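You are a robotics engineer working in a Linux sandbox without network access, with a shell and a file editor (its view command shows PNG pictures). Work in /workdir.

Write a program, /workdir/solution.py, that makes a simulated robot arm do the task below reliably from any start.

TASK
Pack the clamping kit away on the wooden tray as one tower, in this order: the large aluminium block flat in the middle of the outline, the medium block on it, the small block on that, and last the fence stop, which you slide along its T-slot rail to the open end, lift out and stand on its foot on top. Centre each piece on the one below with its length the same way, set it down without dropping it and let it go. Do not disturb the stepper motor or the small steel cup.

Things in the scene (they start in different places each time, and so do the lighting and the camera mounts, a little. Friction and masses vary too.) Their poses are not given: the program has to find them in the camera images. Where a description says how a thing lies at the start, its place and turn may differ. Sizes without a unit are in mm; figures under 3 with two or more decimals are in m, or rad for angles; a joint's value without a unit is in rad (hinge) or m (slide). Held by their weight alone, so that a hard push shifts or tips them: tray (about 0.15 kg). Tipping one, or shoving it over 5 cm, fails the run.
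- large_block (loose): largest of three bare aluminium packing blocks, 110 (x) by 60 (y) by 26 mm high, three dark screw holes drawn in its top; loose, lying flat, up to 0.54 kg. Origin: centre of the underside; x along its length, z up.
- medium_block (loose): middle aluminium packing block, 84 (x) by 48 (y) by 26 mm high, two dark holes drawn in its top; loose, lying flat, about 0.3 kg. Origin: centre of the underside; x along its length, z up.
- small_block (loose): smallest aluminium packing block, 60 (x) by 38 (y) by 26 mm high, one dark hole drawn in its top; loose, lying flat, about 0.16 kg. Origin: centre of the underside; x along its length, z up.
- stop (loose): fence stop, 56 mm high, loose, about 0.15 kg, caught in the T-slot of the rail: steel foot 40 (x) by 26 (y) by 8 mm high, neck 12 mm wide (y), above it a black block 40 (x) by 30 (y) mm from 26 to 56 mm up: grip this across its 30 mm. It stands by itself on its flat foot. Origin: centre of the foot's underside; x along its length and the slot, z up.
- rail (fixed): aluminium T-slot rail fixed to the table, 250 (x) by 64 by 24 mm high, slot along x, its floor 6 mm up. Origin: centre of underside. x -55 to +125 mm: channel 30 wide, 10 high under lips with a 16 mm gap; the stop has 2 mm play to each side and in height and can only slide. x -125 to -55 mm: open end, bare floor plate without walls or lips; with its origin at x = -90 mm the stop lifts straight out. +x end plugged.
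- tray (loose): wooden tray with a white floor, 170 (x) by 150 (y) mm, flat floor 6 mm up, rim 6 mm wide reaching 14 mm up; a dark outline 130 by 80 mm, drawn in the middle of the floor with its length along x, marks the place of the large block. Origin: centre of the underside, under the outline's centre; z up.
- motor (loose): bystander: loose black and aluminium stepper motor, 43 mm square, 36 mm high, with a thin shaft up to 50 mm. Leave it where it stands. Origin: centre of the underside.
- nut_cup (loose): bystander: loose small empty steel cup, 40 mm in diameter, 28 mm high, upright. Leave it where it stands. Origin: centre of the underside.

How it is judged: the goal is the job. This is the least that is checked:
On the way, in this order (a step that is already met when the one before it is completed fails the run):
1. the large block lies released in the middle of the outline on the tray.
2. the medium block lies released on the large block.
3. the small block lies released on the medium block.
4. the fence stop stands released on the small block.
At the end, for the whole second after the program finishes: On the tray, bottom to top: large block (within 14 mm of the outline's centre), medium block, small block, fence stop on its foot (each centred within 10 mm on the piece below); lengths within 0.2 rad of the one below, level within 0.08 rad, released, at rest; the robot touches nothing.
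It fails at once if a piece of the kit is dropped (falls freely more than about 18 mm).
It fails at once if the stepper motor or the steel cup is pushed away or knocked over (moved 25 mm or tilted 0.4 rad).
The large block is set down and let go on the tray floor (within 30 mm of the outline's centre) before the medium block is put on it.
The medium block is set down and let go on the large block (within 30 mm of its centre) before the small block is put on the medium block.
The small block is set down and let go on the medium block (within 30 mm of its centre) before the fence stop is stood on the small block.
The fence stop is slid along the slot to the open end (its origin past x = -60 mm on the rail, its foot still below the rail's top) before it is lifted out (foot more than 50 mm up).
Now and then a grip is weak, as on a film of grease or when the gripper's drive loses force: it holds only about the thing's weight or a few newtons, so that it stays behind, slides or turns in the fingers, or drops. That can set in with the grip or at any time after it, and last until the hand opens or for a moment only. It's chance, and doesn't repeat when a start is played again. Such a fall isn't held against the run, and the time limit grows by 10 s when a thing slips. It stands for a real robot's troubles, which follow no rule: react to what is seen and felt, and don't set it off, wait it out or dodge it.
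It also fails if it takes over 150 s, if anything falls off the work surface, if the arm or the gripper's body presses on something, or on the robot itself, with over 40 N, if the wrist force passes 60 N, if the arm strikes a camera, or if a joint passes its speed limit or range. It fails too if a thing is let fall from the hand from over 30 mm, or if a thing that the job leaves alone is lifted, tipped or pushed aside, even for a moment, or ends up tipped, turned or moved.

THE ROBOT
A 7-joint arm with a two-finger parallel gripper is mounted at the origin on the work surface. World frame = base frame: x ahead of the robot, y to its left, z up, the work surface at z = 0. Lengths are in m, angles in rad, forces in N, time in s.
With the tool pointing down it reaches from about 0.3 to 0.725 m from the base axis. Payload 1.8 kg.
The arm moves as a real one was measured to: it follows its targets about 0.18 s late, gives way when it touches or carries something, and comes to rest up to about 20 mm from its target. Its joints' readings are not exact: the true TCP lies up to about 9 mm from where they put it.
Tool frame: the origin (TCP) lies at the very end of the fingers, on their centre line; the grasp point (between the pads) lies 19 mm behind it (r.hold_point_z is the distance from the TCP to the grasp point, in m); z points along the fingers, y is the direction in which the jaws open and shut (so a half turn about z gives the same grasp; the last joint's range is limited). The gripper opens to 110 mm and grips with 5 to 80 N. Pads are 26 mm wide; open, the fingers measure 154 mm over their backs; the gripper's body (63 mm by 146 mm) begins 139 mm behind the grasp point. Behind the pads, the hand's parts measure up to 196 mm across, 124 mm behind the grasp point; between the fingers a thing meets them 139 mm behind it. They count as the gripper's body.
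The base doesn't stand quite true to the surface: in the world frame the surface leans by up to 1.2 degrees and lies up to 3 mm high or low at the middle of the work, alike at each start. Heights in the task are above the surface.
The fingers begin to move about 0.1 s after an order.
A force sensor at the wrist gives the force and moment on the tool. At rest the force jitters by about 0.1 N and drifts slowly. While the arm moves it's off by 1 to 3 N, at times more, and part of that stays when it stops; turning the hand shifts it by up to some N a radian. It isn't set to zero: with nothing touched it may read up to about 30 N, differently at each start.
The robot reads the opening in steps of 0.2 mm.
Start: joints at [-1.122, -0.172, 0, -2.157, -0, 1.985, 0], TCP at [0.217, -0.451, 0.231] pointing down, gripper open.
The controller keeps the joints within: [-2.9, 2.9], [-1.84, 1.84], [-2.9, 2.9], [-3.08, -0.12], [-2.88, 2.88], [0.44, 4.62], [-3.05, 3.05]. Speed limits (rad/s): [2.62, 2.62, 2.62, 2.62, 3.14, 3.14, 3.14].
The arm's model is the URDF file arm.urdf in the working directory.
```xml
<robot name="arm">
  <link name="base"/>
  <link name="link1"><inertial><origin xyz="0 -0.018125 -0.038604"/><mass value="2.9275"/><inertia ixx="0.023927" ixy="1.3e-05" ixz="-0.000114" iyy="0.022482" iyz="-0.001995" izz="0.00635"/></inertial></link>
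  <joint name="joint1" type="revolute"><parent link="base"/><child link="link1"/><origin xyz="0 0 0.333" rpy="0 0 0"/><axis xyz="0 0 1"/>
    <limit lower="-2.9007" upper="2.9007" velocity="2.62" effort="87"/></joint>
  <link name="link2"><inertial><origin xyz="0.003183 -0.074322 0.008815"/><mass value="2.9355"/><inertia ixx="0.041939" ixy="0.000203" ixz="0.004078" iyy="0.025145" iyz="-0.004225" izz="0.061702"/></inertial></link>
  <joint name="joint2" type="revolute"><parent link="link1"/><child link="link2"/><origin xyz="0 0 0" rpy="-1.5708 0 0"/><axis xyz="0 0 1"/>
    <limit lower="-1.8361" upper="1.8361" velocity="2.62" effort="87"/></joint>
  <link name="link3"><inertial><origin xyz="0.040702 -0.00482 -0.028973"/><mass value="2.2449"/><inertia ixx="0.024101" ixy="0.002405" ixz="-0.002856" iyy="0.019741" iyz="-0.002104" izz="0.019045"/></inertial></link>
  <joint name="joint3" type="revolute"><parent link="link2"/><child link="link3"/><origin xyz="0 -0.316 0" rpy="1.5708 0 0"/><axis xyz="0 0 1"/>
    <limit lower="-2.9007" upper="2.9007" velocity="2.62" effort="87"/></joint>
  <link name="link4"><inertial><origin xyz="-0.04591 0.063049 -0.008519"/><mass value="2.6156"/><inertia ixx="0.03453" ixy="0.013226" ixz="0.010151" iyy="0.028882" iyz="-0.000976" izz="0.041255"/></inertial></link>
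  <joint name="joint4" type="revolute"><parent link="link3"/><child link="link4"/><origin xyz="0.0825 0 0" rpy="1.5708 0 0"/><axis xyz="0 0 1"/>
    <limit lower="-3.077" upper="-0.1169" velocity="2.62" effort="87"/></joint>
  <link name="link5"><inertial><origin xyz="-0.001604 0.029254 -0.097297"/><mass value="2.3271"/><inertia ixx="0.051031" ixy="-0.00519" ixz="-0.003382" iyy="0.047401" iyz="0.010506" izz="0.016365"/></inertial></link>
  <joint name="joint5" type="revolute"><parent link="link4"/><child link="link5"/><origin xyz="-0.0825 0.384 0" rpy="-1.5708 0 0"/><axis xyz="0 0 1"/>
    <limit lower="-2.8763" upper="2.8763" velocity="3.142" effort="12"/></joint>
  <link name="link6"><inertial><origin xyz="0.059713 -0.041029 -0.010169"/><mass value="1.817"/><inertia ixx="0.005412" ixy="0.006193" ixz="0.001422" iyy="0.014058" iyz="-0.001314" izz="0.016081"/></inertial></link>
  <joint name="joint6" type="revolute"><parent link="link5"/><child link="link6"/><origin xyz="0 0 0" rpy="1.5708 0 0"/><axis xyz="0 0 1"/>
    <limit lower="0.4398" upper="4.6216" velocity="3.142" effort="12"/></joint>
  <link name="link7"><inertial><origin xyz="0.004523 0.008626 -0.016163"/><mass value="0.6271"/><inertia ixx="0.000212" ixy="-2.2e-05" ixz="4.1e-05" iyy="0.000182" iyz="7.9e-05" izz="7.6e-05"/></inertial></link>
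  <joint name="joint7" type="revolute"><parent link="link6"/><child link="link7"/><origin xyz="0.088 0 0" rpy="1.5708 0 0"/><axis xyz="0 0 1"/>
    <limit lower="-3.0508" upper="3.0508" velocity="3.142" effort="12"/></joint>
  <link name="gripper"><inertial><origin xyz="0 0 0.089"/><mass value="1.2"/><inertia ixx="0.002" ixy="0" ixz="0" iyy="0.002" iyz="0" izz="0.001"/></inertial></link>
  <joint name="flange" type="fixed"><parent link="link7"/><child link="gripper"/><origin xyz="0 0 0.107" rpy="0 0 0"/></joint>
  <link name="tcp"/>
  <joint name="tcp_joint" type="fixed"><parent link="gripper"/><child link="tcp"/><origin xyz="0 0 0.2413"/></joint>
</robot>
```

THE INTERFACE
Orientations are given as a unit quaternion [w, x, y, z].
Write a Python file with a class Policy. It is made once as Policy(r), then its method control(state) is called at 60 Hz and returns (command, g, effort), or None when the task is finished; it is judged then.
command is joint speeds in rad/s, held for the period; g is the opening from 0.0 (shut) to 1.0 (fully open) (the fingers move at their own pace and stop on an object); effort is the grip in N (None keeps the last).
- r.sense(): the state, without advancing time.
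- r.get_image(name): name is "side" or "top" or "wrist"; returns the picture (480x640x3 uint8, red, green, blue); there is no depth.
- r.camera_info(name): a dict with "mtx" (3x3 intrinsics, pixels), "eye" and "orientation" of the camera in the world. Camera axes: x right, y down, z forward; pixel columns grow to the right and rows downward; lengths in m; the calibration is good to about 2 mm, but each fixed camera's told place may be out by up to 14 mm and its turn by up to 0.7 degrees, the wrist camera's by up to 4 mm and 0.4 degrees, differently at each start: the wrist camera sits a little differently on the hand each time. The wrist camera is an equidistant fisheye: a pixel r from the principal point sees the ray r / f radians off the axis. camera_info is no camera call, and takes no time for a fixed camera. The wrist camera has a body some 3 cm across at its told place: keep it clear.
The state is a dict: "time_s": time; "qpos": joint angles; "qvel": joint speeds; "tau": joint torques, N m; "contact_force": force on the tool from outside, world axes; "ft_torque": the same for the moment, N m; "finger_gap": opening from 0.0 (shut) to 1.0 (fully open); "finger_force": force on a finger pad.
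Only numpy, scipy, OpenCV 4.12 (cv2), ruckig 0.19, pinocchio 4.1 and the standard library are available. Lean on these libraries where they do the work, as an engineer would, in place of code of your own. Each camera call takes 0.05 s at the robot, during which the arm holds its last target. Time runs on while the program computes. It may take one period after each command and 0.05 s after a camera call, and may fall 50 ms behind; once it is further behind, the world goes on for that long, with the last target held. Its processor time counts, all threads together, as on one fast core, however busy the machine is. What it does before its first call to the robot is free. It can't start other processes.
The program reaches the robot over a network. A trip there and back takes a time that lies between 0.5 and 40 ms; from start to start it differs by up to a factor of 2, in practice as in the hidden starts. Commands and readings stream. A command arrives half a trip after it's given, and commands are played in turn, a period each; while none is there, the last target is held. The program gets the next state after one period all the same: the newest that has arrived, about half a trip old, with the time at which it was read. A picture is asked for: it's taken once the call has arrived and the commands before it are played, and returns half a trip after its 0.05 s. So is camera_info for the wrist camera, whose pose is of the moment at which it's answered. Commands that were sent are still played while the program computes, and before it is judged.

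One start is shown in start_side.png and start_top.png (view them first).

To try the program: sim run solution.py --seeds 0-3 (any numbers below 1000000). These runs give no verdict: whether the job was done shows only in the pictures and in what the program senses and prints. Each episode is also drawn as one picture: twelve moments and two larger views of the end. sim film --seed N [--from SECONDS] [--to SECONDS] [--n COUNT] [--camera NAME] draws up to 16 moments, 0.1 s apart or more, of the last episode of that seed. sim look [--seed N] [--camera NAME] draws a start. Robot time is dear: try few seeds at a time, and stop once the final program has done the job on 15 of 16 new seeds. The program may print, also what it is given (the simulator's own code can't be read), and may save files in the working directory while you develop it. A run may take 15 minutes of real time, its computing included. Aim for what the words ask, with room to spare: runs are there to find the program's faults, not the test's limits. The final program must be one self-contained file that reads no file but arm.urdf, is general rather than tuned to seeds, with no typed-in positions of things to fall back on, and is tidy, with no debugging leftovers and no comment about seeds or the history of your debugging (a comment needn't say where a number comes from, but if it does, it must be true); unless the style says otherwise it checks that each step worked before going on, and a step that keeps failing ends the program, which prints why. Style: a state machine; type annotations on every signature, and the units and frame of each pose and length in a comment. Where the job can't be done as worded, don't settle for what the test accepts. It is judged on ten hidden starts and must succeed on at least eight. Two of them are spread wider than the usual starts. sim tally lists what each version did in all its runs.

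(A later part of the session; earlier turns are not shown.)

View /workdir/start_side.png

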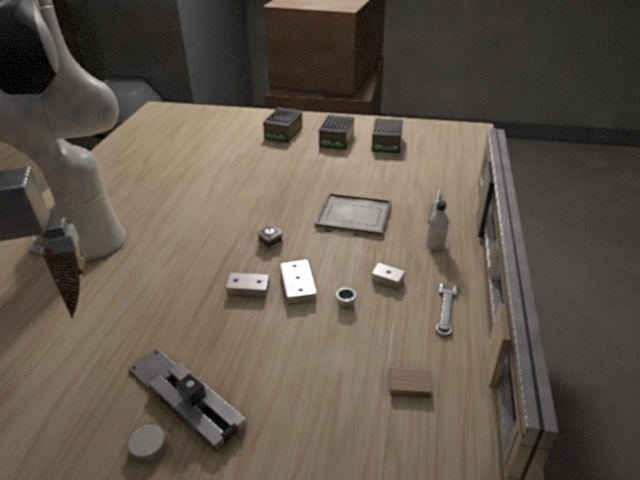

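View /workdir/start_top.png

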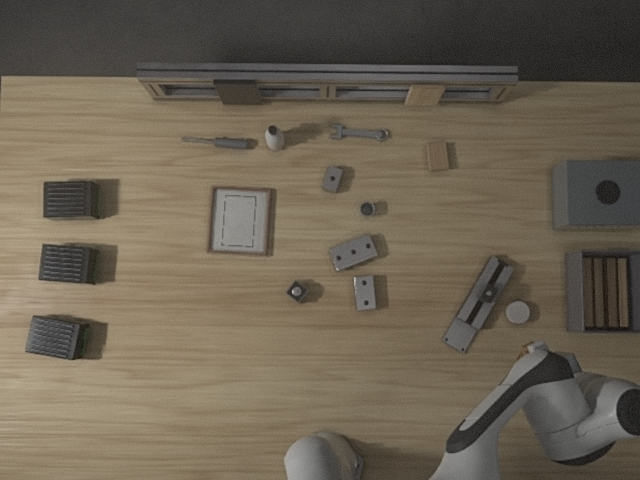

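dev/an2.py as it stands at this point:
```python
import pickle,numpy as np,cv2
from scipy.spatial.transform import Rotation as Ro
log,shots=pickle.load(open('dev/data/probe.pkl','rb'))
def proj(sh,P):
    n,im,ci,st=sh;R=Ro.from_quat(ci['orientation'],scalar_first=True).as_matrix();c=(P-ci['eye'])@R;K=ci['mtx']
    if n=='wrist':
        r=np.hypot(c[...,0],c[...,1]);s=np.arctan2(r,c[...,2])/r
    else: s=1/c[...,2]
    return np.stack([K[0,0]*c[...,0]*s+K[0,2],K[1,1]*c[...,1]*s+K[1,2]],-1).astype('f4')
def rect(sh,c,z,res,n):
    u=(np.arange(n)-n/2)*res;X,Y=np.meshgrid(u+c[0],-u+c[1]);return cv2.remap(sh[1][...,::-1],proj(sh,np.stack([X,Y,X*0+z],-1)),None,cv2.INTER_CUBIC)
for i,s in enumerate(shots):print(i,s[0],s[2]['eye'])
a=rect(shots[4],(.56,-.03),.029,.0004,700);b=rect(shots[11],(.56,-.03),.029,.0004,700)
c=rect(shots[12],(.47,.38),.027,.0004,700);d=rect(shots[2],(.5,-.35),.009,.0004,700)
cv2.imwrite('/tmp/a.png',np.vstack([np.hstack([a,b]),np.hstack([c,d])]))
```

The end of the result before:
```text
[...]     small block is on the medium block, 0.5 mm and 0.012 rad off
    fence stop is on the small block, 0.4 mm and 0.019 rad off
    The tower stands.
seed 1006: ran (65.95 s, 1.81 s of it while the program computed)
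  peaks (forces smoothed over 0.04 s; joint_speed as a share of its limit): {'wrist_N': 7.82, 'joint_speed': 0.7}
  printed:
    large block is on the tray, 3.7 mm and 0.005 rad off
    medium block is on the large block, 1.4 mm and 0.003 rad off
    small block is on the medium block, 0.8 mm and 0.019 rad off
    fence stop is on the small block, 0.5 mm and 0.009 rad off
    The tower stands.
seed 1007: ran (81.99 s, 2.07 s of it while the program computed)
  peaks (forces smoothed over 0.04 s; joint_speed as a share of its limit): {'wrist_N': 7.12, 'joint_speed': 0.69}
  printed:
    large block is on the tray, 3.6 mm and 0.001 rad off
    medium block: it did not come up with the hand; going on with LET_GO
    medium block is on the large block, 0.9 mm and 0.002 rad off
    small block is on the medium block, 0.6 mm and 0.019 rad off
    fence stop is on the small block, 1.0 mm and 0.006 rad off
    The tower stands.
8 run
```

```bash
cd /workdir; sim run solution.py --seeds 1008-1015 | grep -v drawn; python3 - <<'E'
import cv2,glob,numpy as np
o=[]
for s in range(1000,1016):
    im=cv2.imread(glob.glob(f'pics/film_*_{s}.png')[0]);x=np.hstack([im[675+130:675+330,200:400],im[450:650,930:1190]]);cv2.putText(x,str(s),(3,195),0,.6,(0,255,255),2);o.append(x)
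cv2.imwrite('/tmp/a.png',np.vstack([np.hstack(o[i:i+4]) for i in range(0,16,4)]))
E
sim tally
```

View /tmp/a.png

```text
seed 1008: ran (69.28 s, 1.3 s of it while the program computed)
  peaks (forces smoothed over 0.04 s; joint_speed as a share of its limit): {'wrist_N': 7.75, 'joint_speed': 0.6}
  printed:
    large block is on the tray, 4.0 mm and 0.003 rad off
    medium block is on the large block, 0.3 mm and 0.000 rad off
    small block is on the medium block, 1.3 mm and 0.006 rad off
    fence stop is on the small block, 0.5 mm and 0.024 rad off
    The tower stands.
seed 1009: ran (68.48 s, 1.44 s of it while the program computed)
  peaks (forces smoothed over 0.04 s; joint_speed as a share of its limit): {'wrist_N': 7.28, 'joint_speed': 0.7}
  printed:
    large block is on the tray, 2.7 mm and 0.002 rad off
    medium block is on the large block, 0.6 mm and 0.001 rad off
    small block is on the medium block, 0.8 mm and 0.002 rad off
    fence stop is on the small block, 1.6 mm and 0.017 rad off
    The tower stands.
seed 1010: ran (67.98 s, 1.76 s of it while the program computed)
  peaks (forces smoothed over 0.04 s; joint_speed as a share of its limit): {'wrist_N': 7.03, 'joint_speed': 0.48}
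  printed:
    large block is on the tray, 3.5 mm and 0.005 rad off
    medium block is on the large block, 0.9 mm and 0.007 rad off
    small block is on the medium block, 1.3 mm and 0.001 rad off
    fence stop is on the small block, 1.4 mm and 0.019 rad off
    The tower stands.
seed 1011: ran (68.92 s, 1.37 s of it while the program computed)
  peaks (forces smoothed over 0.04 s; joint_speed as a share of its limit): {'wrist_N': 8.65, 'joint_speed': 0.48}
  printed:
    large block is on the tray, 3.4 mm and 0.004 rad off
    medium block is on the large block, 1.3 mm and 0.008 rad off
    small block is on the medium block, 0.8 mm and 0.024 rad off
    fence stop is on the small block, 0.3 mm and 0.014 rad off
    The tower stands.
seed 1012: ran (68.93 s, 1.79 s of it while the program computed)
  peaks (forces smoothed over 0.04 s; joint_speed as a share of its limit): {'wrist_N': 7.12, 'joint_speed': 0.7}
  printed:
    large block is on the tray, 2.7 mm and 0.010 rad off
    medium block is on the large block, 0.8 mm and 0.002 rad off
    small block is on the medium block, 1.5 mm and 0.023 rad off
    fence stop is on the small block, 0.6 mm and 0.012 rad off
    The tower stands.
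seed 1013: ran (69.41 s, 1.89 s of it while the program computed)
  peaks (forces smoothed over 0.04 s; joint_speed as a share of its limit): {'wrist_N': 6.39, 'joint_speed': 0.5}
  printed:
    large block is on the tray, 2.9 mm and 0.002 rad off
    medium block is on the large block, 1.1 mm and 0.009 rad off
    small block is on the medium block, 1.7 mm and 0.012 rad off
    fence stop is on the small block, 0.5 mm and 0.009 rad off
    The tower stands.
seed 1014: ran (71.47 s, 1.89 s of it while the program computed)
  peaks (forces smoothed over 0.04 s; joint_speed as a share of its limit): {'wrist_N': 7.19, 'joint_speed': 0.48}
  printed:
    large block is on the tray, 2.7 mm and 0.005 rad off
    medium block is on the large block, 0.8 mm and 0.010 rad off
    small block is on the medium block, 2.4 mm and 0.002 rad off
    fence stop is on the small block, 1.4 mm and 0.012 rad off
    The tower stands.
seed 1015: ran (66.53 s, 1.17 s of it while the program computed)
  peaks (forces smoothed over 0.04 s; joint_speed as a share of its limit): {'wrist_N': 7.49, 'joint_speed': 0.64}
  printed:
    large block is on the tray, 2.5 mm and 0.007 rad off
    medium block is on the large block, 0.9 mm and 0.006 rad off
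    small block is on the medium block, 1.0 mm and 0.015 rad off
    fence stop is on the small block, 1.0 mm and 0.001 rad off
    The tower stands.
8 run
version 1, dev/probe.py: 1 runs, on seeds 0; peak wrist force 19 N, highest fall 0 mm, largest shift of a thing to be left alone 0 mm
version 2, dev/dbg.py: 1 runs, on seeds 0; peak wrist force 16 N, highest fall 0 mm, largest shift of a thing to be left alone 0 mm
version 3, dev/dbg.py: 3 runs, on seeds 1,7,11; peak wrist force 8 N, highest fall 0 mm, largest shift of a thing to be left alone 0 mm
version 4, dev/dbg.py: 6 runs, on seeds 1,13,18,20,27,29; peak wrist force 8 N, highest fall 10 mm, largest shift of a thing to be left alone 0 mm
version 5, dev/dbg.py: 2 runs, on seeds 18,20; peak wrist force 10 N, highest fall 0 mm, largest shift of a thing to be left alone 0 mm
version 6, dev/inj.py: 1 runs, on seeds 2; peak wrist force 9 N, highest fall 89 mm, largest shift of a thing to be left alone 4 mm
version 7, dev/inj.py: 2 runs, on seeds 2-3; peak wrist force 8 N, highest fall 89 mm, largest shift of a thing to be left alone 4 mm
version 8, dev/dbg.py: 5 runs, on seeds 19,36,55,73,76; peak wrist force 9 N, highest fall 0 mm, largest shift of a thing to be left alone 0 mm
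version 9, dev/inj.py: 1 runs, on seeds 46; peak wrist force 8 N, highest fall 0 mm, largest shift of a thing to be left alone 0 mm
version 10, solution.py as it stands: 16 runs, on seeds 1000-1015; peak wrist force 9 N, highest fall 0 mm, largest shift of a thing to be left alone 0 mm
```

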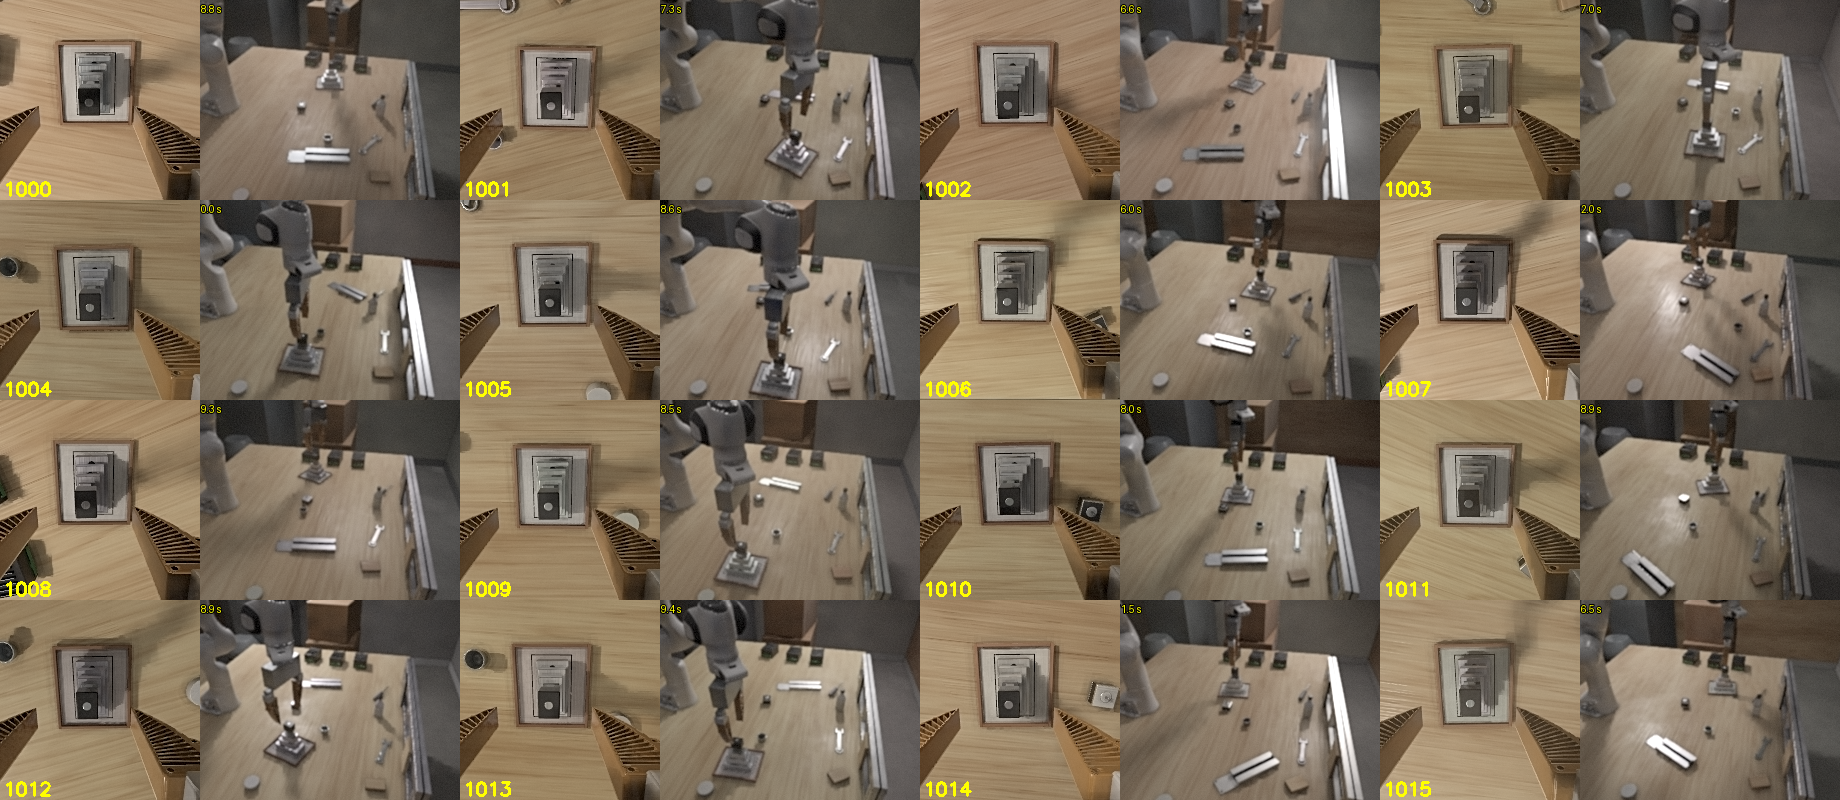

